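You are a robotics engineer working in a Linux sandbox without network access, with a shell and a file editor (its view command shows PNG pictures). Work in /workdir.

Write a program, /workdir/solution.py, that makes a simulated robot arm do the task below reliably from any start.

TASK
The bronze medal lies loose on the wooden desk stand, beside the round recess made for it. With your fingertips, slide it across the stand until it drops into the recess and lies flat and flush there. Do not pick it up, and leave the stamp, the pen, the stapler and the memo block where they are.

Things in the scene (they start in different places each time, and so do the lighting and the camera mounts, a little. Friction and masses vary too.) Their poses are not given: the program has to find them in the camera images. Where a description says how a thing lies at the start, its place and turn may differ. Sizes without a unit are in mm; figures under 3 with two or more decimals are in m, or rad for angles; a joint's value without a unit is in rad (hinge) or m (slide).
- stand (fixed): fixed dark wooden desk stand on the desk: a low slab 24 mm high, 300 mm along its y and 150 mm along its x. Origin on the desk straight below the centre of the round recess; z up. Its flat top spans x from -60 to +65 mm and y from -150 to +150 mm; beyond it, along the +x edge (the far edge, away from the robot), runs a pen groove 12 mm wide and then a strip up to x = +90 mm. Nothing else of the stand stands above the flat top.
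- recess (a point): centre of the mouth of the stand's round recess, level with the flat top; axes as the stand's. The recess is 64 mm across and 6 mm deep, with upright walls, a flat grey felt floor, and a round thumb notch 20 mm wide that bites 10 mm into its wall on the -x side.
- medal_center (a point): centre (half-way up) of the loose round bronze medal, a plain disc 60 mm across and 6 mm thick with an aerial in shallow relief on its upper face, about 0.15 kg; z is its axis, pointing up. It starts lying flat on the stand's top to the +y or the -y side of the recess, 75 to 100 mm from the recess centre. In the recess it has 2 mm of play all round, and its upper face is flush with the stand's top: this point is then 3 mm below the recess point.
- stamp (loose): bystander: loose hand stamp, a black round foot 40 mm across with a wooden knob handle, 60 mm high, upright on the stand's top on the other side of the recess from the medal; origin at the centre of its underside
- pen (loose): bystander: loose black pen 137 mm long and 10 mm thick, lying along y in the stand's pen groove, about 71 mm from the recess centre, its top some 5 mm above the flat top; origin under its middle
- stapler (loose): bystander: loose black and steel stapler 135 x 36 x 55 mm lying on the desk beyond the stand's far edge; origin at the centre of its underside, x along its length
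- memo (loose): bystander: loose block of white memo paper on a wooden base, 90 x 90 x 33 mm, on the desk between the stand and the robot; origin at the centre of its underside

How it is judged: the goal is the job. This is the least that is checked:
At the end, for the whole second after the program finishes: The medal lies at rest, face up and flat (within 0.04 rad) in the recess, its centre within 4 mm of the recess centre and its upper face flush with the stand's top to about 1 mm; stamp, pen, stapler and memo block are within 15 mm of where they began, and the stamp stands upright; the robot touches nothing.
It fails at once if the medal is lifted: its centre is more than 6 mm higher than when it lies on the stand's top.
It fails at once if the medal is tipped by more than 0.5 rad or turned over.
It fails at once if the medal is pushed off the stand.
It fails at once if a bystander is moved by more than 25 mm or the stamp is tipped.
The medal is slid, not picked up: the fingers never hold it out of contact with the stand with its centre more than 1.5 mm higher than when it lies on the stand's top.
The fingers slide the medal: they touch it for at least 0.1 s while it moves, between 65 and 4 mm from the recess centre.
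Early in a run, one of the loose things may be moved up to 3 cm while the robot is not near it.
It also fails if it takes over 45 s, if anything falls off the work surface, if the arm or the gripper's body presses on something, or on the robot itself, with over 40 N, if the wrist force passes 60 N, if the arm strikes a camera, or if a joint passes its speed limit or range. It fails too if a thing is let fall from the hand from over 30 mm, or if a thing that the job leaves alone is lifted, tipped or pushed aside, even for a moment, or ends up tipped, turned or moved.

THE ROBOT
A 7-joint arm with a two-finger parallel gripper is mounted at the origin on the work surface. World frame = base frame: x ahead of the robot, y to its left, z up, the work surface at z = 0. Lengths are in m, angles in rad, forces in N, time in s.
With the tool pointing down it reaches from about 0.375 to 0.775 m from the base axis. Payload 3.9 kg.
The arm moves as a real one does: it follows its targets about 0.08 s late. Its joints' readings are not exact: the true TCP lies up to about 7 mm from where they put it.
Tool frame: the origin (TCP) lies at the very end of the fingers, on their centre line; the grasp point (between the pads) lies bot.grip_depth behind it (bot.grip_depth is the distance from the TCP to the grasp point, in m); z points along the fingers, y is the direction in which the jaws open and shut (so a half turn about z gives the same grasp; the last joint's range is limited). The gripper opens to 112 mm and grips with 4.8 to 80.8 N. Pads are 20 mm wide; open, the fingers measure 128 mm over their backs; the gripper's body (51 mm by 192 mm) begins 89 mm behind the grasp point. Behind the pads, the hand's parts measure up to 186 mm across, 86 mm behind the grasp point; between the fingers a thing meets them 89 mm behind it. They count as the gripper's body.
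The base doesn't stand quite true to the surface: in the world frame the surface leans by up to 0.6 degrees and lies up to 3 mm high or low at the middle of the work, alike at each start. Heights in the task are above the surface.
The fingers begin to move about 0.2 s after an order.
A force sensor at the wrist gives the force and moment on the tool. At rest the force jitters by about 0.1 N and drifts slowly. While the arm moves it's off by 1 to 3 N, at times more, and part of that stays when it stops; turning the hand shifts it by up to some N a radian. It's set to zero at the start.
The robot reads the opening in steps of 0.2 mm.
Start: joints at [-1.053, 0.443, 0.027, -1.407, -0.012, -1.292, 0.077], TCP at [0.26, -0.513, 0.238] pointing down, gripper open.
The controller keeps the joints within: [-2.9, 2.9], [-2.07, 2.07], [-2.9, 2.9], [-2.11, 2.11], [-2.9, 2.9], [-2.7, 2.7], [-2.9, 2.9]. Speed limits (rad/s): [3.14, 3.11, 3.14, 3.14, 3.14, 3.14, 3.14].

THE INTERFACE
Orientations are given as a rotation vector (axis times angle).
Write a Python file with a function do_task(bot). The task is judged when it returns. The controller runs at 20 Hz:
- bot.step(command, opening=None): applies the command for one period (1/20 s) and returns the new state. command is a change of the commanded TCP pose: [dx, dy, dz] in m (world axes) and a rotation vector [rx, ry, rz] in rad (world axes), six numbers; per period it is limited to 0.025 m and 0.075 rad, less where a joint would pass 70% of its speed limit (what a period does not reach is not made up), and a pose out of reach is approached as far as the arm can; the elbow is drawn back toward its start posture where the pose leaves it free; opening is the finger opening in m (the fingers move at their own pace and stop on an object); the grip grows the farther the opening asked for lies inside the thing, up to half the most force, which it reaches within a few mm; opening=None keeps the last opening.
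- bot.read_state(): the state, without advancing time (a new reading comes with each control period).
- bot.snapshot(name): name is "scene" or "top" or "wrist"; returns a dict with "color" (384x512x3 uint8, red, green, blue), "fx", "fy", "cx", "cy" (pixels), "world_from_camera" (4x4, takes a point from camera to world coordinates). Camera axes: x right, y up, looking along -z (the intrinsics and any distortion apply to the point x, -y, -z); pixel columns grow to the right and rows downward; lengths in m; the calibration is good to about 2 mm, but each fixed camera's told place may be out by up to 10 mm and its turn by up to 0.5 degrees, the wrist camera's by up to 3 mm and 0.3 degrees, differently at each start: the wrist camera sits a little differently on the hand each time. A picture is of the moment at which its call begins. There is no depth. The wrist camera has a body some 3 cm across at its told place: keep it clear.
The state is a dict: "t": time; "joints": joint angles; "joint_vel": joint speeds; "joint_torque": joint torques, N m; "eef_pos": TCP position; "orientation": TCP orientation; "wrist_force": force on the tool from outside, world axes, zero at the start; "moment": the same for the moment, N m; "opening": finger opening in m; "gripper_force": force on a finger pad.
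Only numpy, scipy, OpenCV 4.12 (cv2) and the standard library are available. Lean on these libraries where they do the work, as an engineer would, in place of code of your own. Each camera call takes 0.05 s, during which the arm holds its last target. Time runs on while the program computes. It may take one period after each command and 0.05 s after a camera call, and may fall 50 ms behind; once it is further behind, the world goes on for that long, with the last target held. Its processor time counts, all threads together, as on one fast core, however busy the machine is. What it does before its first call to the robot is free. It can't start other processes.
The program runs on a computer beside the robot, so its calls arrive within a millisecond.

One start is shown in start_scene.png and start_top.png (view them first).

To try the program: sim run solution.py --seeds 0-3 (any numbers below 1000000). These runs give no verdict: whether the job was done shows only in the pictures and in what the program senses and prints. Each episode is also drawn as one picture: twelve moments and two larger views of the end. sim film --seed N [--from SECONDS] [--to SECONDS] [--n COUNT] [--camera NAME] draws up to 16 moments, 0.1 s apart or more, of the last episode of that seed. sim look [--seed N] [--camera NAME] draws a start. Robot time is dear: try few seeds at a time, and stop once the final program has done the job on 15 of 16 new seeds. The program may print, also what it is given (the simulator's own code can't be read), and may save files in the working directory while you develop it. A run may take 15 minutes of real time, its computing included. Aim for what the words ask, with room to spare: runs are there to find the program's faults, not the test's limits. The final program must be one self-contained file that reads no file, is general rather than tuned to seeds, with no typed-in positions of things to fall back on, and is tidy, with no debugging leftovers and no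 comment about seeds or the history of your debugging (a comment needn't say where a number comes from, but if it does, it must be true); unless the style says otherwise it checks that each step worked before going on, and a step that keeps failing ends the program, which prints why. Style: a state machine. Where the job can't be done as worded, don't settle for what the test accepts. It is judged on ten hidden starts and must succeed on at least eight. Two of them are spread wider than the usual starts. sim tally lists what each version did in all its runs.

View /workdir/start_scene.png

View /workdir/start_top.png

```bash
cd /workdir; ls -la; sim --help; sim run --help; sim look --help; sim film --help
```

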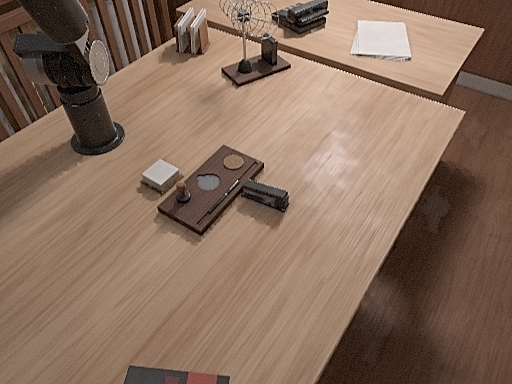

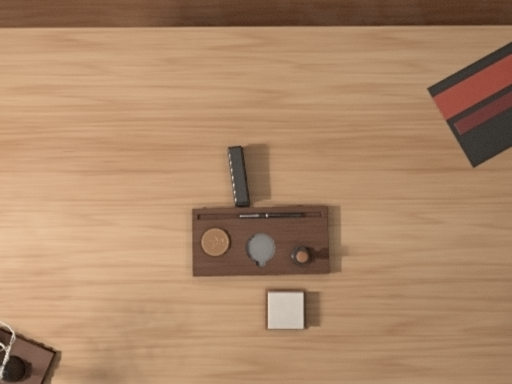

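```text
total 536
drwxr-xr-x  3 agent agent   4096 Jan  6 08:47 .
drwxr-xr-x 23 root  root    4096 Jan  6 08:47 ..
drwxr-xr-x  2 agent agent   4096 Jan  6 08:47 pics
-rw-r--r--  1 agent agent 318330 Jan  1  1970 start_scene.png
-rw-r--r--  1 agent agent 215079 Jan  1  1970 start_top.png
usage: sim [-h] {run,look,film,tally} ...

positional arguments:
  {run,look,film,tally}

options:
  -h, --help            show this help message and exit
usage: sim run [-h] [--seeds SEEDS] [--film] program

positional arguments:
  program

options:
  -h, --help     show this help message and exit
  --seeds SEEDS
  --film
usage: sim look [-h] [--seed SEED] [--camera CAMERA]

options:
  -h, --help       show this help message and exit
  --seed SEED
  --camera CAMERA
usage: sim film [-h] [--seed SEED] [--from START] [--to STOP] [--n N]
                [--camera CAMERA]

options:
  -h, --help       show this help message and exit
  --seed SEED
  --from START
  --to STOP
  --n N
  --camera CAMERA
```

```bash
cd /workdir; for s in 1 2 3 4 5 6; do sim look --seed $s --camera top; done; sim look --seed 1 --camera wrist; ls pics; python3 -c "import cv2,scipy;print(cv2.__version__,scipy.__version__)"
```

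```text
picture: /workdir/pics/look_1.png
picture: /workdir/pics/look_2.png
picture: /workdir/pics/look_3.png
picture: /workdir/pics/look_4.png
picture: /workdir/pics/look_5.png
picture: /workdir/pics/look_6.png
picture: /workdir/pics/look_7.png
look_1.png
look_2.png
look_3.png
look_4.png
look_5.png
look_6.png
look_7.png
4.12.0 1.16.1
```

```bash
cd /workdir; python3 -c "
import cv2,numpy as np
im=[cv2.imread(f'pics/look_{i}.png') for i in range(1,8)]
print([i.shape for i in im])
cv2.imwrite('m.png',np.vstack([np.hstack(im[:3]),np.hstack(im[3:6])]))"
```

View /workdir/m.png

View /workdir/pics/look_7.png

```text
[(384, 512, 3), (384, 512, 3), (384, 512, 3), (384, 512, 3), (384, 512, 3), (384, 512, 3), (384, 512, 3)]
```

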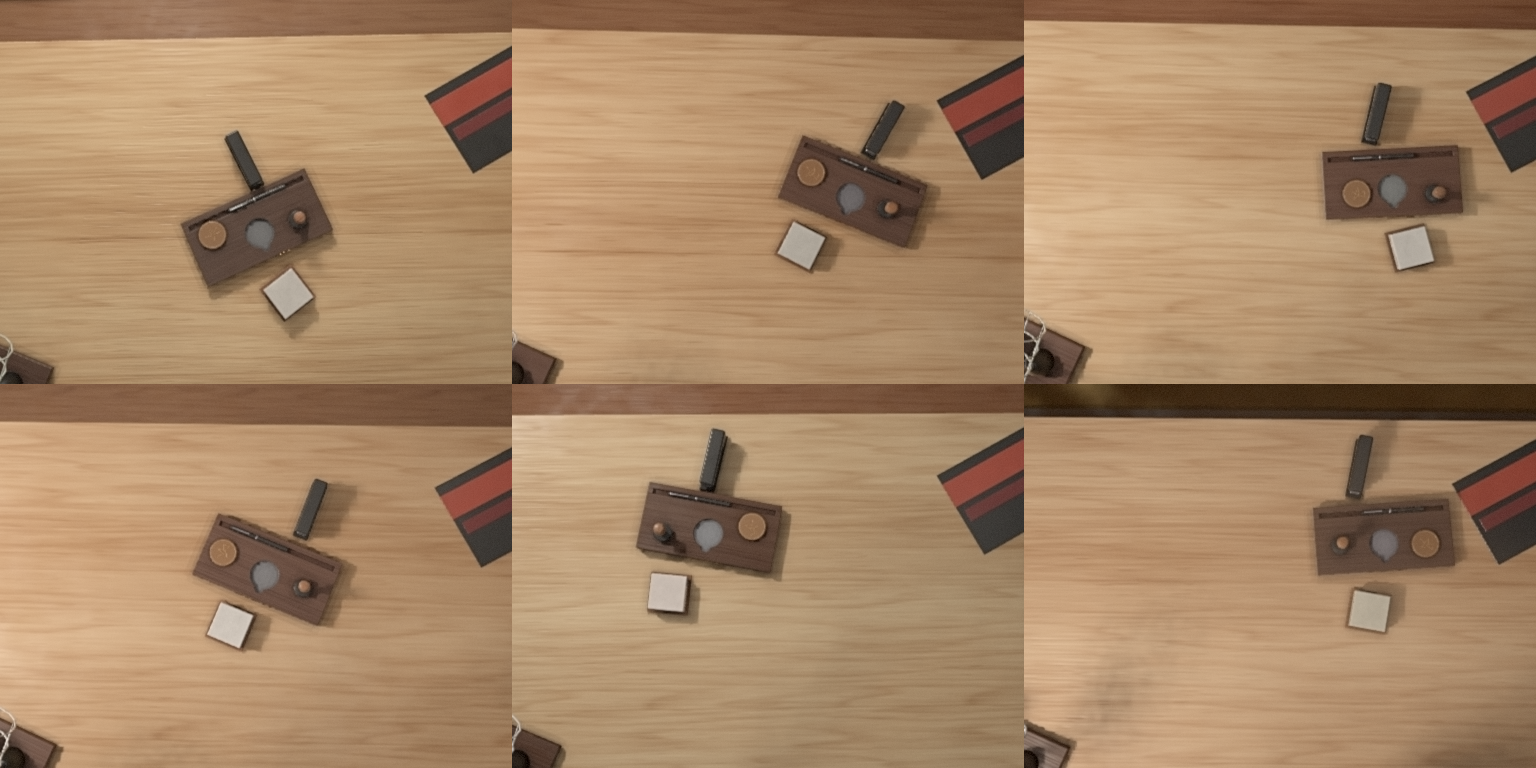

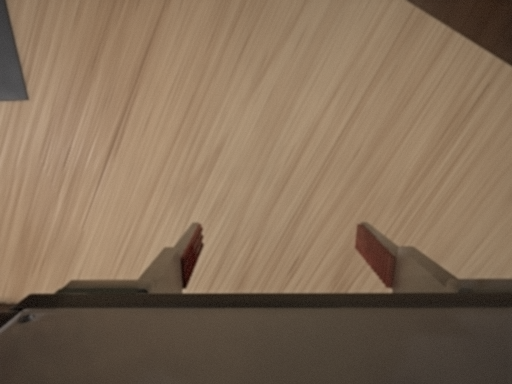

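```bash
cd /workdir; mkdir -p d; cat > probe.py <<'E'
import numpy as np, pickle
from scipy.spatial.transform import Rotation as R
np.set_printoptions(precision=4,suppress=True)
def do_task(bot):
    s=bot.read_state(); print(s, bot.grip_depth)
    Rt=R.from_rotvec(s['orientation']).as_matrix(); print(Rt)
    o={}
    for n in ['top','scene','wrist']:
        p=bot.snapshot(n); o[n]=p
        print(n,{k:v for k,v in p.items() if k!='color'})
    T=np.array(p['world_from_camera'])
    print(Rt.T@(T[:3,3]-s['eef_pos']), Rt.T@T[:3,:3])
    pickle.dump((s,o),open('d/p0.pkl','wb'))
E
sim run probe.py --seeds 1
```

```text
seed 1: ran (1.45 s)
  peaks (forces smoothed over 0.04 s; joint_speed as a share of its limit): {'wrist_N': 0.02, 'joint_speed': 0.0}
  printed:
    {'t': 0.0, 'joints': array([-1.0531,  0.4435,  0.0275, -1.408 , -0.0121, -1.2916,  0.077 ]), 'joint_vel': array([-0.0029, -0.0001,  0.004 ,  0.0029,  0.0022,  0.0024,  0.0015]), 'joint_torque': array([  0.1407, -32.8864,  -1.4265,  12.9644,  -0.693 ,  -0.0248,
             0.0071]), 'eef_pos': array([ 0.2597, -0.5126,  0.2378]), 'orientation': array([-2.676 ,  1.6442,  0.0018]), 'wrist_force': array([0., 0., 0.]), 'moment': array([ 0.0054, -0.0124,  0.0037]), 'gripper_force': 0.0, 'opening': 0.11201} 0.0115
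    [[ 0.4519 -0.8921 -0.0006]
     [-0.8921 -0.4519  0.0013]
     [-0.0014 -0.0001 -1.    ]]
    top {'fx': 540.5006871429529, 'fy': 540.5006871429529, 'cx': 252.67273433879964, 'cy': 192.15213629297878, 'world_from_camera': array([[-0.0199,  0.9934, -0.1131,  0.44  ],
           [-0.9998, -0.0201, -0.0004,  0.0614],
           [-0.0027,  0.113 ,  0.9936,  1.2055],
           [ 0.    ,  0.    ,  0.    ,  1.    ]])}
    scene {'fx': 402.4425747485525, 'fy': 402.4425747485525, 'cx': 253.5608494622725, 'cy': 191.95920489643999, 'world_from_camera': array([[ 0.8221, -0.4137,  0.3911,  1.0049],
           [ 0.5693,  0.5925, -0.57  , -0.5712],
           [ 0.0041,  0.6912,  0.7226,  0.8485],
           [ 0.    ,  0.    ,  0.    ,  1.    ]])}
    wrist {'fx': 277.5601016742846, 'fy': 277.5601016742846, 'cx': 253.97696706332138, 'cy': 194.6659979619789, 'world_from_camera': array([[-0.8923,  0.4359,  0.1175,  0.3134],
           [-0.4515, -0.8613, -0.233 , -0.5742],
           [-0.0003, -0.261 ,  0.9653,  0.4284],
           [ 0.    ,  0.    ,  0.    ,  1.    ]])}
    [ 0.079  -0.0201 -0.1906] [[-0.0005  0.9657  0.2596]
     [ 1.      0.0004  0.0004]
     [ 0.0003  0.2596 -0.9657]]
1 run
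```

```bash
cd /workdir; cat > vis.py <<'E'
import cv2
import numpy as np
from scipy.ndimage import gaussian_filter1d, map_coordinates
from scipy.optimize import least_squares
from scipy.spatial.transform import Rotation

STAND_TOP = 0.024
STAND_SIZE = (0.150, 0.300)
STAND_MIDDLE_X = 0.015
MEDAL_R = 0.030
RECESS_R = 0.032
THICKNESS = 0.006

def unit(angle):
    return np.array([np.cos(angle), np.sin(angle)])

def project(shot, xy, z):
    """Pixel columns and rows of the world points (xy, z)."""
    pose = np.asarray(shot["world_from_camera"])
    points = np.concatenate([xy, np.broadcast_to(z, xy.shape[:-1])[..., None]], axis=-1)
    local = (points - pose[:3, 3]) @ pose[:3, :3]
    depth = -local[..., 2]
    return (shot["cx"] + shot["fx"] * local[..., 0] / depth,
            shot["cy"] - shot["fy"] * local[..., 1] / depth)

def sample(shot, xy, z):
    col, row = project(shot, xy, z)
    return cv2.remap(shot["color"].astype(np.float32), col.astype(np.float32), row.astype(np.float32), cv2.INTER_LINEAR, borderMode=cv2.BORDER_REPLICATE)

def grid(centre, half, cell):
    ticks = np.arange(-round(half / cell), round(half / cell) + 1) * cell
    return np.stack(np.meshgrid(ticks, ticks, indexing="ij"), axis=-1) + centre

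def find_stand(shot):
    cell = 0.003
    xy = grid(np.array([0.575, 0.0]), 0.51, cell)
    green = sample(shot, xy, STAND_TOP)[..., 1]
    desk = np.median(green)
    dark = np.clip((0.75 - green / desk) / 0.25, 0, 1).astype(np.float32)
    local = grid(0.0, 0.19, cell)
    best = (-1,)
    for yaw in np.radians(np.arange(-60, 61, 2)):
        outside = np.maximum(np.abs(local @ unit(yaw)) - STAND_SIZE[0] / 2, np.abs(local @ unit(yaw + np.pi / 2)) - STAND_SIZE[1] / 2)
        inner, rim = (outside < 0) & (outside > -0.02), (outside > 0) & (outside < 0.02)
        kernel = (inner / inner.sum() - rim / rim.sum()).astype(np.float32)
        score = cv2.filter2D(dark, -1, kernel)
        at = np.unravel_index(score.argmax(), score.shape)
        if score[at] > best[0]:
            best = score[at], xy[at], yaw
    score, middle, yaw = best
    return score, middle - STAND_MIDDLE_X * unit(yaw), yaw
E
cat > t.py <<'E'
from vis import *
import pickle,time
s,o=pickle.load(open('d/p0.pkl','rb'))
p=o['top']
for i in range(1,7):
    p['color']=cv2.imread(f'pics/look_{i}.png')[...,::-1]
    t=time.time();r=find_stand(p);print(r,time.time()-t)
    _,c,y=r
    for q in [c,c+.045*unit(y),c+.087*unit(y+1.57),c-.087*unit(y+1.57),c+.2*unit(y+1.57)]:
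        print(np.median(sample(p,grid(q,.008,.002),.024),axis=(0,1)).round(),end='')
    print()
E
python3 t.py
```

```text
(np.float32(0.71305877), array([0.48029682, 0.04789895]), np.float64(0.4188790204786391)) 0.4442596435546875
[115. 112. 108.][90. 71. 61.][87. 69. 59.][129.  94.  73.][183. 148. 110.]
(np.float32(0.7741233), array([ 0.55829682, -0.12889895]), np.float64(-0.4188790204786391)) 0.3665790557861328
[108. 102. 101.][91. 67. 56.][133.  98.  69.][74. 59. 50.][183. 146. 108.]
(np.float32(0.8432063), array([ 0.578, -0.195]), np.float64(0.0)) 0.39006900787353516
[115. 113. 108.][91. 66. 54.][131.  98.  70.][65. 51. 44.][186. 151. 114.]
(np.float32(0.6132662), array([0.57929682, 0.03310105]), np.float64(-0.4188790204786391)) 0.3915436267852783
[129. 124. 121.][107.  80.  67.][153. 114.  83.][144. 108.  84.][189. 147. 109.]
(np.float32(0.6121884), array([0.66532779, 0.18011868]), np.float64(-0.20943951023931956)) 0.37078189849853516
[134. 131. 130.][97. 74. 62.][77. 63. 55.][86. 63. 51.][187. 154. 118.]
(np.float32(0.7010786), array([ 0.64400914, -0.17752349]), np.float64(0.03490658503988659)) 0.40115833282470703
[119. 111. 109.][85. 64. 53.][124.  95.  70.][127.  94.  66.][179. 142. 108.]
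```

```bash
cd /workdir; cat vis.py > probe.py; cat >> probe.py <<'E'
import pickle,time
np.set_printoptions(precision=4,suppress=True)
def down(yaw): return Rotation.from_euler('z',yaw)*Rotation.from_euler('x',np.pi)
def do_task(bot):
    log=[]
    s=bot.read_state()
    cmd={'p':np.array(s['eef_pos']),'yaw':Rotation.from_rotvec(s['orientation']).as_euler('ZYX')[0]}
    def snap(n):
        p=bot.snapshot(n); log.append((n,p,bot.read_state())); return p
    def move(p,yaw,T,op=None):
        n=int(T*20); u=np.linspace(0,1,n+1); w=np.diff(u*u*(3-2*u))
        for k in w: bot.step(np.r_[(p-cmd['p'])*k,0,0,(yaw-cmd['yaw'])*k],op)
        cmd['p']=p;cmd['yaw']=yaw
        for i in range(8): s=bot.step(np.zeros(6))
        print(s['t'],s['eef_pos']-p,(Rotation.from_rotvec(s['orientation'])*down(yaw).inv()).as_rotvec(),s['joints'],s['wrist_force'],s['opening'])
    p=snap('top'); _,c,y=find_stand(p)
    b=[np.mean(sample(p,grid(c+k*.087*unit(y+1.57),.03,.002),.024)) for k in (1,-1)]
    k=1 if b[0]>b[1] else -1
    h=y-k*np.pi/2; print(c,y,k)
    move(np.r_[c-.07*unit(h),.13],h,3.5,.03); snap('wrist');snap('top');snap('scene')
    move(np.r_[c-.145*unit(h),.05],h,1.5); snap('wrist')
    f0=bot.read_state()['wrist_force']
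    for i in range(90):
        s=bot.step([0,0,-.0005,0,0,0]); print(i,round(s['eef_pos'][2],5),(s['wrist_force']-f0).round(1))
        if s['wrist_force'][2]-f0[2]>5:break
    for i in range(6):
        s=bot.step(np.zeros(6)); print(i,round(s['eef_pos'][2],5),(s['wrist_force']-f0).round(1))
    for i in range(10):
        s=bot.step([0,0,.0005,0,0,0]); print(i,round(s['eef_pos'][2],5),(s['wrist_force']-f0).round(1))
    snap('wrist');snap('scene')
    pickle.dump(log,open('d/p1.pkl','wb'))
E
sim run probe.py --seeds 6
python3 -c "
import pickle,cv2,numpy as np
l=pickle.load(open('d/p1.pkl','rb'))
im=[p['color'][...,::-1] for n,p,s in l[1:]]
cv2.imwrite('m.png',np.vstack([np.hstack(im[:3]),np.hstack(im[3:6])]))"
```

View /workdir/m.png

```text
seed 6: ran (10.72 s, 0.27 s of it while the program computed)
  peaks (forces smoothed over 0.04 s; joint_speed as a share of its limit): {'wrist_N': 6.89, 'joint_speed': 0.24}
  printed:
    [ 0.659 -0.196] 0.06981317007977318 -1
    4.2167 [-0.0003 -0.0004  0.0009] [-0.0006  0.0009  0.0004] [-0.5303  0.7748  0.3995 -1.1324 -0.2882 -1.2876 -1.7955] [-1.0534 -1.4149  0.0049] 0.0299
    6.2667 [-0.0008 -0.0026  0.0012] [-0.0004 -0.0007 -0.0033] [-0.5378  0.939   0.2549 -1.012  -0.219  -1.2135 -1.9449] [-1.1536 -1.1889  0.8402] 0.0299
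    0 0.05069 [-0.3 -0.4  0.2]
    1 0.05037 [-0.2 -0.2  0.4]
    2 0.04992 [-0.2 -0.7 -0.1]
    3 0.04938 [-0.4 -0.5 -0.2]
    4 0.04882 [-0.5 -0.9  0. ]
    5 0.04829 [-0.3 -0.9 -0.2]
    6 0.04778 [-0.3 -0.7 -0. ]
    7 0.04728 [-0.2 -0.4  0.2]
    8 0.0468 [-0.  -0.4 -0.2]
    9 0.04632 [ 0.1 -0.5  0.4]
    10 0.04581 [ 0.  -0.7 -0.1]
    11 0.04535 [-0.3 -0.8  0.3]
    12 0.04485 [-0.1 -0.5  0.6]
    13 0.04433 [-0.4 -0.5  0.3]
    14 0.04386 [-0.4 -0.2  0.5]
    15 0.04335 [-0.5 -0.1  0.3]
    16 0.04287 [-0.2 -0.8  0.3]
    17 0.04236 [-0.2 -0.6  0.1]
    18 0.04186 [-0.3 -0.3  0.2]
    19 0.04136 [-0.4 -0.1  0.7]
    20 0.04086 [-0.3 -0.5  0.7]
    21 0.04036 [-0.1 -0.2  0.6]
    22 0.03984 [ 0.  -1.   0.4]
    23 0.03935 [-0.1 -1.  -0. ]
    24 0.03885 [-0.4 -1.1  0.2]
    25 0.03837 [-0.2 -0.9 -0. ]
    26 0.03787 [ 0.2 -0.5  0.3]
    27 0.03735 [-0.  -0.5  0.8]
    28 0.03685 [ 0.  -0.6  0.7]
    29 0.03636 [-0.1 -0.6  0.2]
    30 0.03587 [-0.2 -0.5  0.7]
    31 0.03535 [-0.3 -0.6  0.2]
    32 0.03486 [-0.1 -0.7  0.4]
    33 0.03436 [-0.  -0.4  0.1]
    34 0.03387 [-0.4 -0.9 -0.1]
    35 0.0334 [-0.5 -0.6  0.3]
    36 0.03292 [-0.2 -0.5  0.5]
    37 0.03242 [-0.3 -0.6  0.3]
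    38 0.03193 [-0.  -0.6 -0. ]
    39 0.03149 [-0.2 -0.6  0.4]
    40 0.03099 [-0.5 -0.7  0.4]
    41 0.0305 [-0.3 -0.2  0.2]
    42 0.03003 [-0.5 -0.4  0.1]
    43 0.02963 [-0.8  0.4  5.3]
    0 0.02959 [-0.8  0.6  7.4]
    1 0.0296 [-0.7  0.4  7.1]
    2 0.0296 [-0.6  0.2  6.7]
    3 0.02965 [-0.8  0.2  5.9]
    4 0.02967 [-0.8  0.1  3.7]
    5 0.02962 [-1.   0.3  6.6]
    0 0.02959 [-2.   0.8  7.5]
    1 0.02964 [-2.1  0.7  5.6]
    2 0.02968 [-1.9  0.6  3.8]
    3 0.02973 [-1.6  0.5  2. ]
    4 0.02989 [-0.1 -0.3  0.2]
    5 0.03014 [-0.3 -0.3 -0. ]
    6 0.03039 [-0.3 -0.6  0.4]
    7 0.03064 [ 0.1 -1.   0.2]
    8 0.03087 [-0.1 -0.9 -0.2]
    9 0.03108 [ 0.2 -0.9  0.4]
seed 6 drawn, picture: /workdir/pics/film_2_6.png
1 run
```

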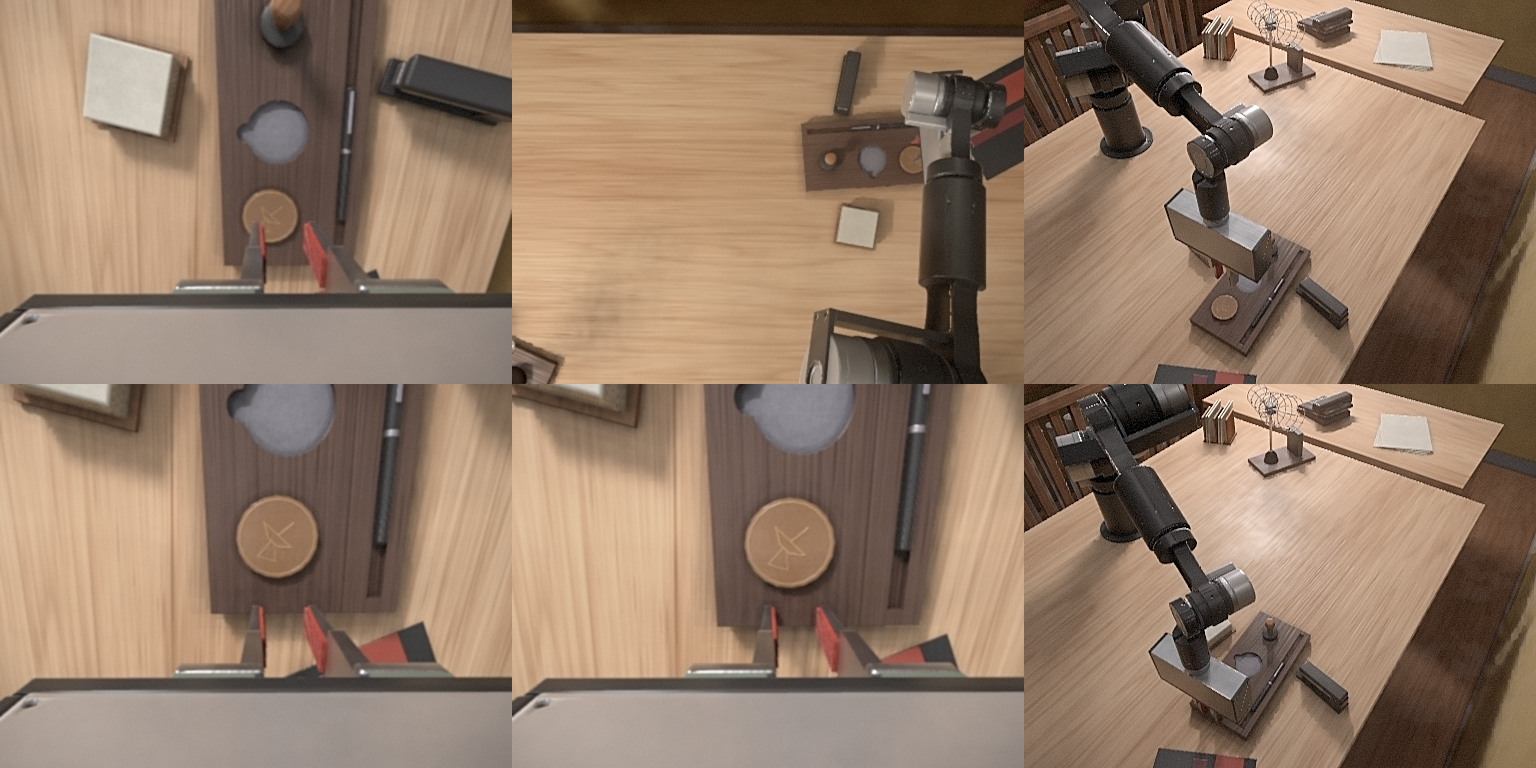

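```bash
cd /workdir; python3 -c "
import pickle,cv2,numpy as np
from vis import *
l=pickle.load(open('d/p1.pkl','rb'))
n,p,s=l[5]
im=p['color'].copy()
Rt=Rotation.from_rotvec(s['orientation']).as_matrix()
big=cv2.resize(im[:310,190:390],None,fx=4,fy=4,interpolation=cv2.INTER_CUBIC)
for x in (-.01,0,.01):
  for y in (-.015,.015):
    q=s['eef_pos']+Rt@[x,y,0]
    c,r=project(p,q[None,:2],q[2]); cv2.circle(big,(int((c[0]-190+.5)*4),int((r[0]+.5)*4)),3,(0,255,0),-1)
b2=cv2.resize(l[1][1]['color'][:310,190:390],None,fx=4,fy=4,interpolation=cv2.INTER_CUBIC)
cv2.imwrite('m.png',np.hstack([big,b2])[...,::-1])"
```

View /workdir/m.png

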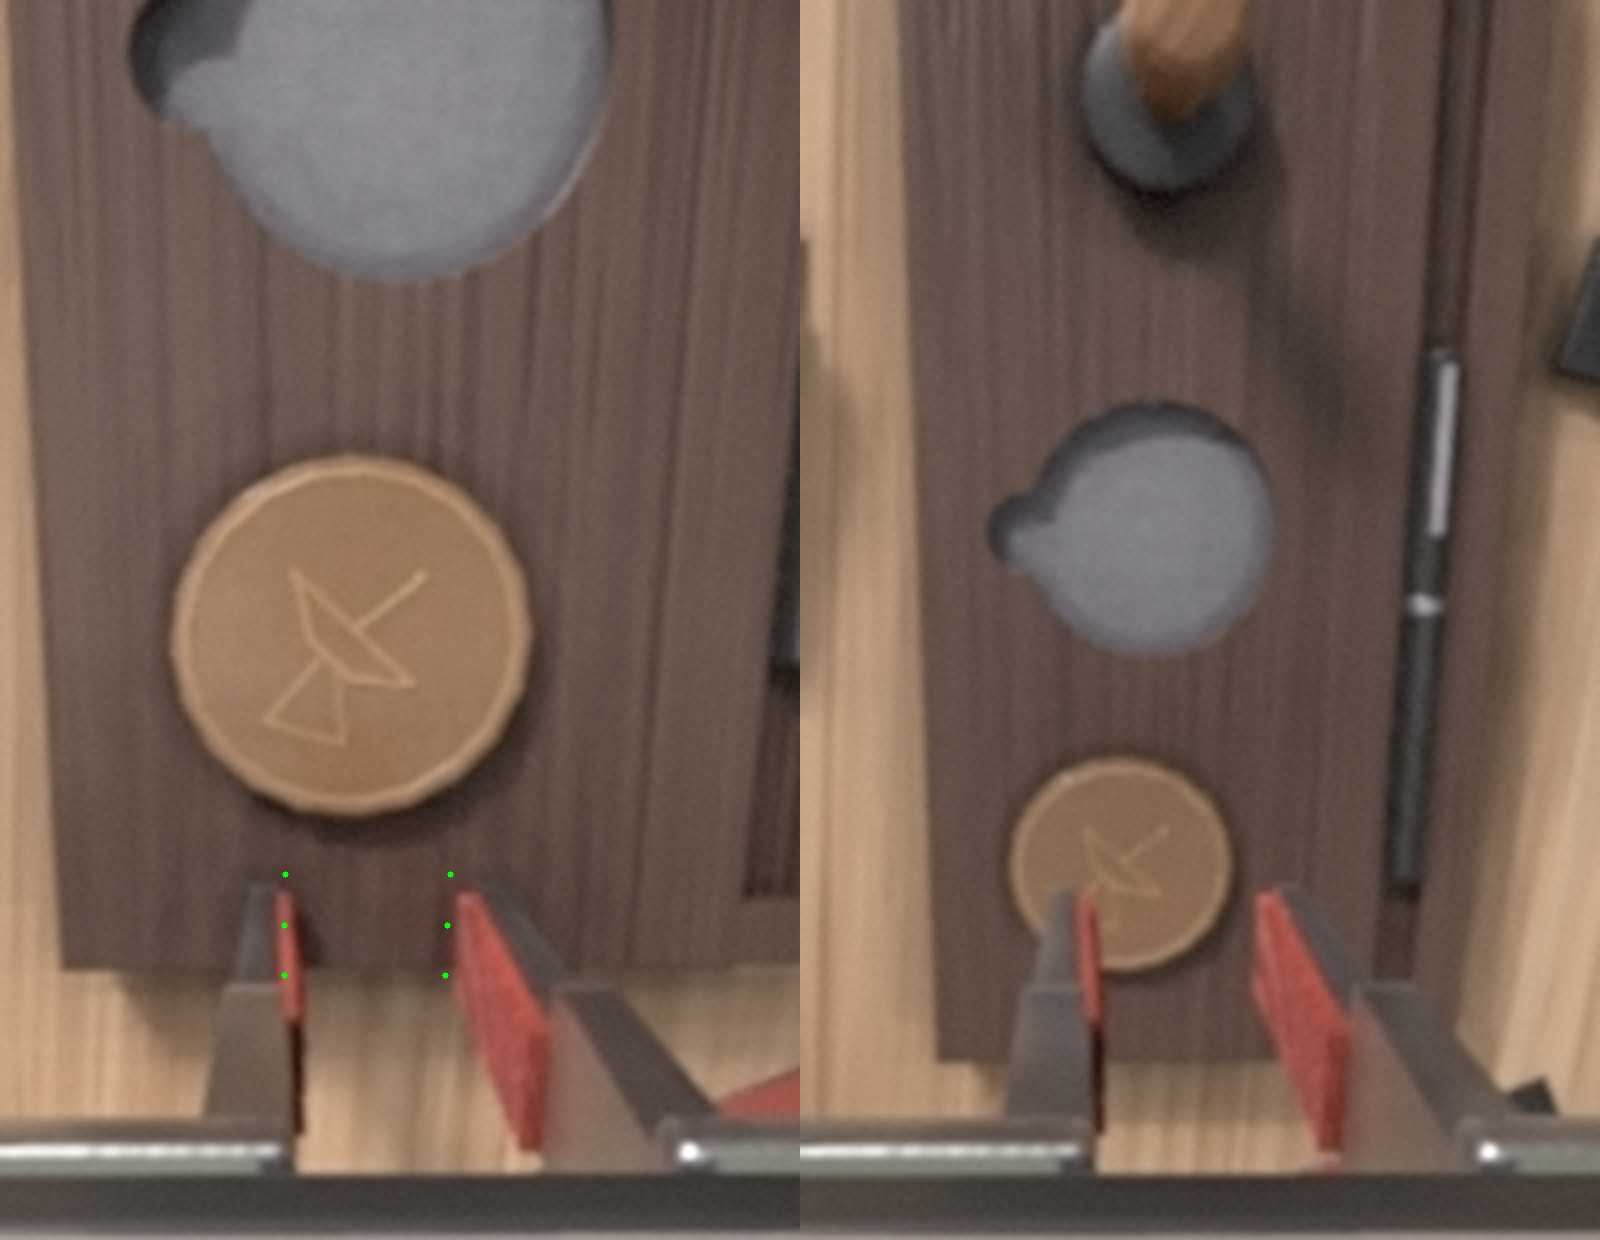

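```bash
cd /workdir; cat > solution.py <<'E'
"""Slide the bronze medal across the desk stand into its recess.

The two fingertips, a little apart and just above the stand, cradle the medal's
rim and push it. The top camera finds the stand, the wrist camera aims the push,
and the wrist force sensor gives the heights and shows that the medal ends flush.
"""
from collections import Counter, deque, namedtuple
from enum import Enum, auto

import cv2
import numpy as np
from scipy.ndimage import gaussian_filter1d
from scipy.optimize import least_squares
from scipy.spatial.transform import Rotation

# The things (m); x and y are the stand's axes, from the recess centre.
STAND_HEIGHT = 0.024
STAND_X = (-0.060, 0.090)
STAND_HALF_Y = 0.150
FLAT_TOP_END_X = 0.065
MEDAL_RADIUS = 0.030
RECESS_RADIUS = 0.032
THICKNESS = 0.006            # of the medal, and the depth of the recess

# The robot (m, s, N).
PERIOD = 0.05
WORKSPACE_MIDDLE = np.array([0.575, 0.0])
PAD_HALF_WIDTH = 0.010
HEIGHT_DOUBT = 0.014         # how far off a height may be before it has been felt
SERVO_GAIN = 0.2
TOUCH_SPEED = 0.010
TOUCH_FORCE = 3.0
BLOCKED_FORCE = 8.0

# The push (m, rad, s).
PROBE_OPENING = 0.006
PUSH_OPENING = 0.034
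SURVEY_HEIGHT = 0.095        # heights of the fingertips above the stand's top
HOVER_HEIGHT = 0.018
PUSH_HEIGHT = 0.0023
LANDING_GAP = 0.011          # between the fingers and the medal as they come down
AIMING_DISTANCE = 0.030      # the push pauses this far from the recess centre
OVERTRAVEL = 0.003
MAX_SKEW = np.radians(22)    # between the hand's heading and the push
MAX_TURN = np.radians(15)    # preferred limit between the heading and the stand's length
CENTRE_TOLERANCE = 0.004
FLUSH_TOLERANCE = 0.001
MAX_FAILURES = 3
LATEST_STEP_START = 38.0


class StepFailed(Exception):
    """A step did not work; `resume` is the state to try next (default: the same)."""

    def __init__(self, why, resume=None):
        super().__init__(why)
        self.resume = resume


# ---------------------------------------------------------------- geometry

def unit(angle):
    return np.stack([np.cos(angle), np.sin(angle)], axis=-1)


def turned(xy, angle):
    """The plane vectors `xy` turned anticlockwise by `angle`."""
    return xy @ np.array([unit(angle), unit(angle + np.pi / 2)])


def grid(centre, half_size, cell):
    count = round(half_size / cell)
    ticks = np.arange(-count, count + 1) * cell
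    return centre + np.stack(np.meshgrid(ticks, ticks, indexing="ij"), axis=-1)


# ------------------------------------------------------------------ vision

def warmth(rgb):
    return rgb[..., 0] - rgb[..., 2]


def blueness(rgb):
    return (rgb[..., 2] - rgb[..., 0]) / (rgb[..., 2] + rgb[..., 0] + 10)


# `feature` is higher inside the disc than around it; `min_rim` is the share of
# the rim that has to be seen.
Disc = namedtuple("Disc", "name radius feature min_rim")
MEDAL = Disc("medal", MEDAL_RADIUS, warmth, 0.55)
RECESS = Disc("recess", RECESS_RADIUS, blueness, 0.40)


def colours_at(shot, xy, z):
    """The picture's colours at a 2-D array of world points on the level `z`."""
    pose = np.asarray(shot["world_from_camera"])
    local = (np.dstack([xy, np.full(xy.shape[:2], z)]) - pose[:3, 3]) @ pose[:3, :3]
    cols = shot["cx"] - shot["fx"] * local[..., 0] / local[..., 2]
    rows = shot["cy"] + shot["fy"] * local[..., 1] / local[..., 2]
    return cv2.remap(shot["color"].astype(np.float32), cols.astype(np.float32),
                     rows.astype(np.float32), cv2.INTER_LINEAR, borderMode=cv2.BORDER_REPLICATE)


def outline_match(image, outside, band):
    """Mean of `image` just inside an outline less its mean just outside, at each place.

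    `outside` is the outline's signed distance field.
    """
    inner = (outside < 0) & (outside > -band)
    outer = (outside > 0) & (outside < band)
    return cv2.filter2D(image, -1, (inner / inner.sum() - outer / outer.sum()).astype(np.float32))


def find_stand(shot):
    """Rough place of the recess and the stand's yaw, from the stand's dark outline."""
    cell = 0.004
    xy = grid(WORKSPACE_MIDDLE, 0.52, cell)
    green = colours_at(shot, xy, STAND_HEIGHT)[..., 1]
    darkness = np.clip(3 - 4 * green / np.median(green), 0, 1)
    window = grid(0.0, 0.2, cell)
    matches = []
    for yaw in np.radians(np.arange(-60, 61, 2)):
        local = turned(window, -yaw)
        outside = np.maximum(np.abs(local[..., 0] - np.mean(STAND_X)) - np.ptp(STAND_X) / 2,
                             np.abs(local[..., 1]) - STAND_HALF_Y)
        score = outline_match(darkness, outside, 0.02)
        matches.append((score.max(), yaw, xy.reshape(-1, 2)[score.argmax()]))
    score, yaw, origin = max(matches, key=lambda match: match[0])
    if score < 0.3:
        raise StepFailed("the stand is not in view")
    return origin, yaw


def fit_rim(shot, disc, z, centre):
    """Fit a circle to the edges near a disc's rim: centre, radius, share of rim seen."""
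    rays = unit(np.linspace(0, 2 * np.pi, 120, endpoint=False))
    radii = disc.radius + np.arange(-0.006, 0.006, 0.0002)
    profiles = disc.feature(colours_at(shot, centre + rays[:, None] * radii[:, None], z))
    fall = -gaussian_filter1d(profiles, 4, axis=1, order=1, mode="nearest")
    strength = fall.max(axis=1)
    edges = centre + rays * radii[fall.argmax(axis=1), None]
    edges = edges[strength >= 0.35 * np.percentile(strength, 80)]
    fit = least_squares(lambda c: np.linalg.norm(edges - c[:2], axis=1) - c[2],
                        [*centre, disc.radius], loss="cauchy", f_scale=0.0005, x_scale=0.001)
    distance = shot["world_from_camera"][2][3] - z
    on_rim = np.abs(fit.fun) < max(0.0012, distance / shot["fx"])
    return fit.x[:2], fit.x[2], on_rim.sum() / len(rays)


def find_disc(shot, disc, z, near, reach, allowed=None):
    """Centre of a disc on the level `z`, looked for within `reach` of `near`."""
    cell, band = 0.0015, 0.007
    xy = grid(near, reach + disc.radius + band, cell)
    outside = np.linalg.norm(grid(0.0, disc.radius + band, cell), axis=-1) - disc.radius
    score = outline_match(disc.feature(colours_at(shot, xy, z)), outside, band)
    score[np.linalg.norm(xy - near, axis=-1) > reach] = -np.inf
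    if allowed is not None:
        score[~allowed(xy)] = -np.inf
    centre = xy.reshape(-1, 2)[score.argmax()]
    for _ in range(2):
        centre, radius, seen = fit_rim(shot, disc, z, centre)
    if seen < disc.min_rim or abs(radius - disc.radius) > 0.003:
        raise StepFailed(f"the {disc.name} is not clearly in view")
    return centre


# ------------------------------------------------------------------ motion

class Arm:
    """Moves the hand pointing down; its heading is the side the wrist camera is on."""

    def __init__(self, bot):
        self.bot = bot
        self.state = bot.read_state()
        self.opening = None
        heading = Rotation.from_rotvec(self.state["orientation"]).as_euler("ZYX")[0]
        self.goals = deque([np.append(self.position, heading)] * 3, maxlen=3)

    @property
    def position(self):
        return np.array(self.state["eef_pos"])

    @property
    def force(self):
        return np.array(self.state["wrist_force"])

    @property
    def heading(self):
        return self.goals[-1][3]

    def step(self, goal, gain=SERVO_GAIN):
        """One period toward (x, y, z, heading), trimming the error the arm's lag leaves."""
        due = (self.goals[0] + self.goals[1]) / 2
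        attitude = Rotation.from_euler("ZYX", [due[3], 0, np.pi])
        twist = (attitude * Rotation.from_rotvec(self.state["orientation"]).inv()).as_rotvec()
        change = goal - self.goals[-1]
        command = np.r_[change[:3], 0, 0, change[3]] + gain * np.r_[due[:3] - self.position, twist]
        self.goals.append(goal)
        self.state = self.bot.step(command, self.opening)

    def hold(self, periods, gain=SERVO_GAIN):
        for _ in range(periods):
            self.step(self.goals[-1], gain)

    def stop_here(self):
        self.goals.extend([np.append(self.position, self.heading)] * 3)

    def move(self, xy, z, heading=None, speed=0.15, guarded=False, settle=4):
        """Go straight to a pose. Returns False if a guarded move was stopped by a force."""
        start = self.goals[-1]
        change = np.r_[xy, z, self.heading if heading is None else heading] - start
        duration = max(np.linalg.norm(change[:3]) / speed, abs(change[3]) / 0.85, 0.35)
        free_force = self.force
        for phase in np.linspace(0, 1, int(np.ceil(duration / PERIOD)) + 1)[1:]:
            self.step(start + change * phase ** 2 * (3 - 2 * phase))
            if guarded and np.linalg.norm(self.force - free_force) > BLOCKED_FORCE:
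                self.stop_here()
                return False
        self.hold(settle)
        return True

    def rise_to(self, z):
        if self.goals[-1][2] < z:
            self.move(self.goals[-1][:2], z, speed=0.08, settle=0)

    def feel_down(self, lowest):
        """Lower the fingertips until they touch. Returns the height, or None at `lowest`."""
        recent = deque([self.force[2]], maxlen=10)
        while self.position[2] > lowest:
            self.step(self.goals[-1] - [0, 0, TOUCH_SPEED * PERIOD, 0])
            threshold = np.median(recent) + TOUCH_FORCE
            if self.force[2] > threshold:
                self.hold(2, gain=0)
                if self.force[2] > threshold:
                    self.stop_here()
                    return self.position[2]
            if self.position[2] - self.goals[-1][2] > 0.005:
                self.stop_here()
                return self.position[2]
            recent.append(self.force[2])
        return None


# ----------------------------------------------------------- state machine

class State(Enum):
    LOCATE = auto()
    SURVEY = auto()
    FEEL_FLOOR = auto()
    LAND = auto()
    BRING_NEAR = auto()
    AIM = auto()
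    PUSH_IN = auto()
    VERIFY = auto()
    DONE = auto()
    FAILED = auto()


class MedalTask:
    """Each state's method does one step, checks it and returns the next state."""

    def __init__(self, bot):
        self.bot = bot
        self.arm = Arm(bot)
        self.recess = None
        self.medal = None
        self.stand_yaw = None
        self.lengthwise = None        # heading along the stand, from the medal's end
        self.top = STAND_HEIGHT       # the stand's top at the recess, as the arm reads it
        self.slope = np.zeros(2)
        # Where the cradled medal's centre lies: ahead of and to the left of the TCP.
        self.cradle = np.array([PAD_HALF_WIDTH + np.sqrt(MEDAL_RADIUS ** 2 - PUSH_OPENING ** 2 / 4), 0])

    def run(self):
        steps = {State.LOCATE: self.locate, State.SURVEY: self.survey,
                 State.FEEL_FLOOR: self.feel_floor, State.LAND: self.land,
                 State.BRING_NEAR: self.bring_near, State.AIM: self.aim,
                 State.PUSH_IN: self.push_in, State.VERIFY: self.verify}
        failures = Counter()
        state = State.LOCATE
        while state in steps:
            if self.bot.read_state()["t"] > LATEST_STEP_START:
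                print(f"Giving up: no time left for {state.name}.")
                break
            try:
                state = steps[state]()
            except StepFailed as failure:
                failures[state] += 1
                print(f"{state.name} failed: {failure}.")
                if failures[state] < MAX_FAILURES:
                    state = failure.resume or state
                else:
                    print(f"Giving up: {state.name} failed {MAX_FAILURES} times.")
                    state = State.FAILED
        self.arm.rise_to(self.top + 0.05)
        self.arm.hold(4)

    # Helpers

    def top_at(self, xy):
        return self.top + self.slope @ (xy - self.recess)

    def on_flat_top(self, xy):
        local = turned(xy - self.recess, -self.stand_yaw)
        return ((local[..., 0] > STAND_X[0]) & (local[..., 0] < FLAT_TOP_END_X)
                & (np.abs(local[..., 1]) < STAND_HALF_Y))

    def see_medal(self, shot, near, reach):
        self.medal = find_disc(shot, MEDAL, self.top_at(near) + THICKNESS, near, reach, self.on_flat_top)

    def see_recess(self, shot, reach):
        self.recess = find_disc(shot, RECESS, self.top - THICKNESS, self.recess, reach)

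    def distance_left(self):
        return np.linalg.norm(self.recess - self.medal)

    def bearing(self):
        """Angle from the stand's length to the line from the medal to the recess."""
        ahead, left = turned(self.recess - self.medal, -self.lengthwise)
        return np.arctan2(left, ahead)

    def landing_pose(self):
        """Behind the medal, as square to the stand as the cradle allows: that clears the pen."""
        bearing = self.bearing()
        turn = np.clip(bearing - np.clip(bearing, -MAX_SKEW, MAX_SKEW), -2 * MAX_TURN, 2 * MAX_TURN)
        heading = self.lengthwise + turn
        return self.medal - turned(self.cradle + [LANDING_GAP, 0], heading), heading

    def push_to(self, medal_goal, heading, speed):
        xy = medal_goal - turned(self.cradle, heading)
        return self.arm.move(xy, self.top_at(xy) + PUSH_HEIGHT, heading, speed, guarded=True)

    def back_off(self):
        """Let go of the medal's rim before rising, so that it can't be dragged up."""
        xy = self.arm.position[:2] - 0.004 * unit(self.arm.heading)
        self.arm.move(xy, self.arm.position[2], settle=2)
        self.arm.rise_to(self.top + HOVER_HEIGHT)

    # States

    def locate(self):
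        """Find the stand, the recess and the medal in the top camera."""
        shot = self.bot.snapshot("top")
        self.recess, self.stand_yaw = find_stand(shot)
        self.see_recess(shot, 0.02)
        self.see_medal(shot, self.recess, STAND_HALF_Y)
        side = np.sign(turned(self.medal - self.recess, -self.stand_yaw)[1])
        self.lengthwise = self.stand_yaw - side * np.pi / 2
        return State.SURVEY

    def survey(self):
        """Look at the medal and the recess from above with the wrist camera."""
        self.arm.opening = PROBE_OPENING
        self.arm.rise_to(self.top + SURVEY_HEIGHT)
        self.arm.move(self.medal - MEDAL_RADIUS * unit(self.lengthwise), self.top + SURVEY_HEIGHT,
                      self.lengthwise, speed=0.3)
        shot = self.bot.snapshot("wrist")
        self.see_recess(shot, 0.03)
        self.see_medal(shot, self.medal, 0.06)
        return State.FEEL_FLOOR

    def feel_floor(self):
        """Touch the recess's floor, which gives the height of the stand's top there."""
        floor = STAND_HEIGHT - THICKNESS
        self.arm.move(self.recess, STAND_HEIGHT + THICKNESS + HEIGHT_DOUBT, settle=0)
        self.arm.move(self.recess, floor + HEIGHT_DOUBT, speed=0.05, guarded=True, settle=2)
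        height = self.arm.feel_down(floor - HEIGHT_DOUBT)
        if height is None or height > floor + HEIGHT_DOUBT:
            raise StepFailed("the recess's floor is not where it should be", State.SURVEY)
        self.top = height + THICKNESS
        return State.LAND

    def land(self):
        """Bring the fingertips down behind the medal, to just above the stand."""
        hover = self.top + HOVER_HEIGHT
        self.arm.rise_to(hover)
        self.arm.opening = PUSH_OPENING
        for _ in range(3):
            xy, heading = self.landing_pose()
            self.arm.move(xy, hover, heading)
            self.see_medal(self.bot.snapshot("wrist"), self.medal, 0.04)
            if np.linalg.norm(self.landing_pose()[0] - xy) < 0.004:
                break
        else:
            raise StepFailed("the medal is not seen in a steady place")
        xy, heading = self.landing_pose()
        expected = self.top_at(xy)
        if not self.arm.move(xy, expected + 0.005, heading, speed=0.03, guarded=True, settle=1):
            raise StepFailed("something is under the fingers")
        # Nothing is felt if the fingers come down beyond the stand's end.
        height = self.arm.feel_down(expected - 0.004)
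        if height is not None:
            if height > expected + 0.004:
                raise StepFailed("something is under the fingers")
            away = xy - self.recess
            self.slope = (height - self.top) * away / (away @ away)
        self.arm.move(xy, self.top_at(xy) + PUSH_HEIGHT)
        return State.BRING_NEAR if self.distance_left() > AIMING_DISTANCE / 2 else State.PUSH_IN

    def bring_near(self):
        """Cradle the medal and slide it most of the way, turning the hand into the push."""
        bearing = self.bearing()
        remaining = min(AIMING_DISTANCE, self.distance_left() - 0.005)
        goal = self.recess - remaining * unit(self.lengthwise + bearing)
        limit = max(MAX_TURN, abs(self.arm.heading - self.lengthwise))
        arrived = self.push_to(goal, self.lengthwise + np.clip(bearing, -limit, limit), speed=0.04)
        self.medal = self.arm.position[:2] + turned(self.cradle, self.arm.heading)
        if not arrived:
            self.back_off()
            raise StepFailed("the push was blocked", State.LAND)
        return State.AIM

    def aim(self):
        """Measure the medal and the recess in one picture, so that camera errors cancel."""
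        self.arm.hold(2)
        shot = self.bot.snapshot("wrist")
        self.see_medal(shot, self.medal, 0.06)
        self.see_recess(shot, 0.008)
        cradle = turned(self.medal - self.arm.position[:2], -self.arm.heading)
        if np.linalg.norm(cradle - self.cradle) > 0.009:
            self.back_off()
            raise StepFailed("the medal has left the fingers", State.LAND)
        self.cradle = cradle
        return State.PUSH_IN

    def push_in(self):
        """Push until the medal drops; the fingertips then pass over its edge."""
        goal = self.recess + OVERTRAVEL * unit(self.lengthwise + self.bearing())
        if not self.push_to(goal, self.arm.heading, speed=0.018):
            print("The medal met resistance at the recess.")
        self.back_off()
        return State.VERIFY

    def verify(self):
        """See that the medal is centred and feel that its face is flush."""
        self.arm.opening = PROBE_OPENING
        self.arm.hold(3)
        self.medal = find_disc(self.bot.snapshot("wrist"), MEDAL, self.top, self.recess, 0.04)
        offset = self.distance_left()
        if offset > CENTRE_TOLERANCE:
            raise StepFailed(f"the medal is {offset * 1000:.1f} mm off the recess centre", State.LAND)
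        self.arm.move(self.recess, self.top + 2 * THICKNESS, speed=0.08, settle=0)
        self.arm.move(self.recess, self.top + THICKNESS, guarded=True, settle=2)
        height = self.arm.feel_down(self.top - THICKNESS / 2)
        if height is None or abs(height - self.top) > FLUSH_TOLERANCE:
            raise StepFailed("the medal's face is not flush", State.LAND)
        print(f"The medal is in: {offset * 1000:.1f} mm off centre, "
              f"its face {(height - self.top) * 1000:+.1f} mm from flush.")
        return State.DONE


def do_task(bot):
    MedalTask(bot).run()
E
cat > devtail.py <<'E'

import pickle, time as _t
np.set_printoptions(precision=4,suppress=True)
_LOG={'shots':[],'states':[],'fits':[]}
_fr=fit_rim; _n=[0]
def fit_rim(shot,disc,z,c):
    r=_fr(shot,disc,z,c); _n[0]+=1
    if _n[0]%2==0:
        _LOG['fits'].append((len(_LOG['shots'])-1,disc.name,z,r))
        _LOG.setdefault('txt',[]).append(f"{disc.name[0]} r{r[1]*1e3:.1f} {r[2]:.2f}")
    return r
class _B:
    def __init__(s,b): s.b=b
    def read_state(s): return s.b.read_state()
    def step(s,c,o=None):
        r=s.b.step(c,o); _LOG['states'].append(r); return r
    def snapshot(s,n):
        p=s.b.snapshot(n); _LOG['shots'].append((n,p)); return p
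def _wrap(name):
    f=getattr(MedalTask,name)
    def g(self):
        try: return f(self)
        finally:
            _LOG.setdefault('marks',[]).append((name,self.arm.state['t']))
            if name in('locate','survey','land','aim','verify'):
              print(f"{self.arm.state['t']:.1f} {name} rec",self.recess,'medal(stand)',turned(self.medal-self.recess,-self.stand_yaw)*1e3 if self.medal is not None else None,f"top {self.top*1e3:.1f} slope {np.linalg.norm(self.slope):.3f} crad",self.cradle*1e3,f"q7 {self.arm.state['joints'][6]:.2f}",_LOG.pop('txt',''))
    setattr(MedalTask,name,g)
for _k in 'locate survey feel_floor land bring_near aim push_in verify'.split(): _wrap(_k)
def do_task(bot):
    try: MedalTask(_B(bot)).run()
    finally:
        import os
        pickle.dump(_LOG,open(f'/workdir/d/log_{len(os.listdir("/workdir/d")):03d}.pkl','wb'))
E
cat > t.py <<'E'
from solution import *
import solution,pickle,time
s,o=pickle.load(open('d/p0.pkl','rb'))
p=o['top']
fr=solution.fit_rim
def f(*a):
    r=fr(*a);print('  ',a[1].name,r);return r
solution.fit_rim=f
class B:
    def read_state(_):return s
    def snapshot(_,n):return p
for i in range(1,7):
    p['color']=cv2.imread(f'pics/look_{i}.png')[...,::-1]
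    t=time.time();m=MedalTask(B());m.locate();print(turned(m.medal-m.recess,-m.stand_yaw),time.time()-t)
l=pickle.load(open('d/p1.pkl','rb'))
for k in (1,4,5):
    find_disc(l[k][1],MEDAL,.0356,np.array([.66,-.28]),.05);find_disc(l[k][1],RECESS,.0236,np.array([.66,-.19]),.03)
E
python3 t.py
```

```text
   recess (array([0.48332494, 0.04883352]), np.float64(0.031165486800085008), np.float64(0.8666666666666667))
   recess (array([0.48324945, 0.048801  ]), np.float64(0.031194949468920055), np.float64(0.85))
   medal (array([0.48342517, 0.15235108]), np.float64(0.029526213508186395), np.float64(1.0))
   medal (array([0.48339329, 0.15236182]), np.float64(0.0295681411946712), np.float64(1.0))
[0.03892793 0.09596604] 0.3941371440887451
   recess (array([ 0.559591  , -0.12842364]), np.float64(0.031177231519312627), np.float64(0.825))
   recess (array([ 0.55970878, -0.12846463]), np.float64(0.03116049900513169), np.float64(0.85))
   medal (array([ 0.61645867, -0.04043509]), np.float64(0.02930530341232214), np.float64(1.0))
   medal (array([ 0.61650171, -0.04038507]), np.float64(0.029332200705875864), np.float64(0.9916666666666667))
[0.01605774 0.10356446] 0.33373403549194336
   recess (array([ 0.57769665, -0.19501259]), np.float64(0.031709215878824575), np.float64(0.8583333333333333))
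   recess (array([ 0.57755272, -0.1949747 ]), np.float64(0.03175786777716117), np.float64(0.875))
   medal (array([ 0.56840043, -0.11215486]), np.float64(0.02929023931636781), np.float64(0.9833333333333333))
   medal (array([ 0.56845749, -0.11220161]), np.float64(0.02935335891346727), np.float64(1.0))
[-0.00620095  0.08304009] 0.41838717460632324
   recess (array([0.57739891, 0.03438744]), np.float64(0.03101198168741821), np.float64(0.9))
   recess (array([0.57748456, 0.03439621]), np.float64(0.031002055194068175), np.float64(0.8916666666666667))
   medal (array([0.62908164, 0.12697413]), np.float64(0.029012397950688065), np.float64(0.9916666666666667))
   medal (array([0.62913074, 0.12700663]), np.float64(0.0289999581834179), np.float64(0.9916666666666667))
[0.00951307 0.10561022] 0.2754547595977783
   recess (array([0.67355482, 0.18589447]), np.float64(0.032629831113908776), np.float64(0.9083333333333333))
   recess (array([0.67353379, 0.18587325]), np.float64(0.032657725300025434), np.float64(0.9083333333333333))
   medal (array([0.68650334, 0.08888005]), np.float64(0.029875006040467684), np.float64(0.9833333333333333))
   medal (array([0.68649487, 0.08882553]), np.float64(0.029867606339375755), np.float64(0.975))
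[ 0.03285521 -0.09223224] 0.2865722179412842
   recess (array([ 0.64484233, -0.17923466]), np.float64(0.032437307275195025), np.float64(0.7666666666666667))
   recess (array([ 0.64491168, -0.17897343]), np.float64(0.03254466952700877), np.float64(0.7583333333333333))
   medal (array([ 0.64039465, -0.26589738]), np.float64(0.03007301345549224), np.float64(0.9833333333333333))
   medal (array([ 0.64033058, -0.26573725]), np.float64(0.030065860415567656), np.float64(0.975))
[-0.00760632 -0.08655109] 0.28591299057006836
   medal (array([ 0.66189469, -0.28898954]), np.float64(0.030223872107151495), np.float64(0.8833333333333333))
   medal (array([ 0.66190284, -0.28901442]), np.float64(0.03021650142404067), np.float64(0.8833333333333333))
   recess (array([ 0.66320664, -0.20099729]), np.float64(0.03233933675546993), np.float64(0.9083333333333333))
   recess (array([ 0.66318643, -0.20097549]), np.float64(0.03232904573491129), np.float64(0.9))
   medal (array([ 0.66135992, -0.28867583]), np.float64(0.029891967370579406), np.float64(1.0))
   medal (array([ 0.66135916, -0.28868465]), np.float64(0.029897450147246724), np.float64(1.0))
   recess (array([ 0.66241853, -0.19843703]), np.float64(0.032543496404942494), np.float64(0.5833333333333334))
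   recess (array([ 0.66246482, -0.19832104]), np.float64(0.03263879641430038), np.float64(0.575))
   medal (array([ 0.66143229, -0.28850476]), np.float64(0.029889148013061882), np.float64(1.0))
   medal (array([ 0.66141646, -0.28850497]), np.float64(0.029902951053633234), np.float64(1.0))
   recess (array([ 0.66249892, -0.1976824 ]), np.float64(0.032938383359656716), np.float64(0.5333333333333333))
   recess (array([ 0.66242169, -0.19757594]), np.float64(0.033056141980228805), np.float64(0.5))
```

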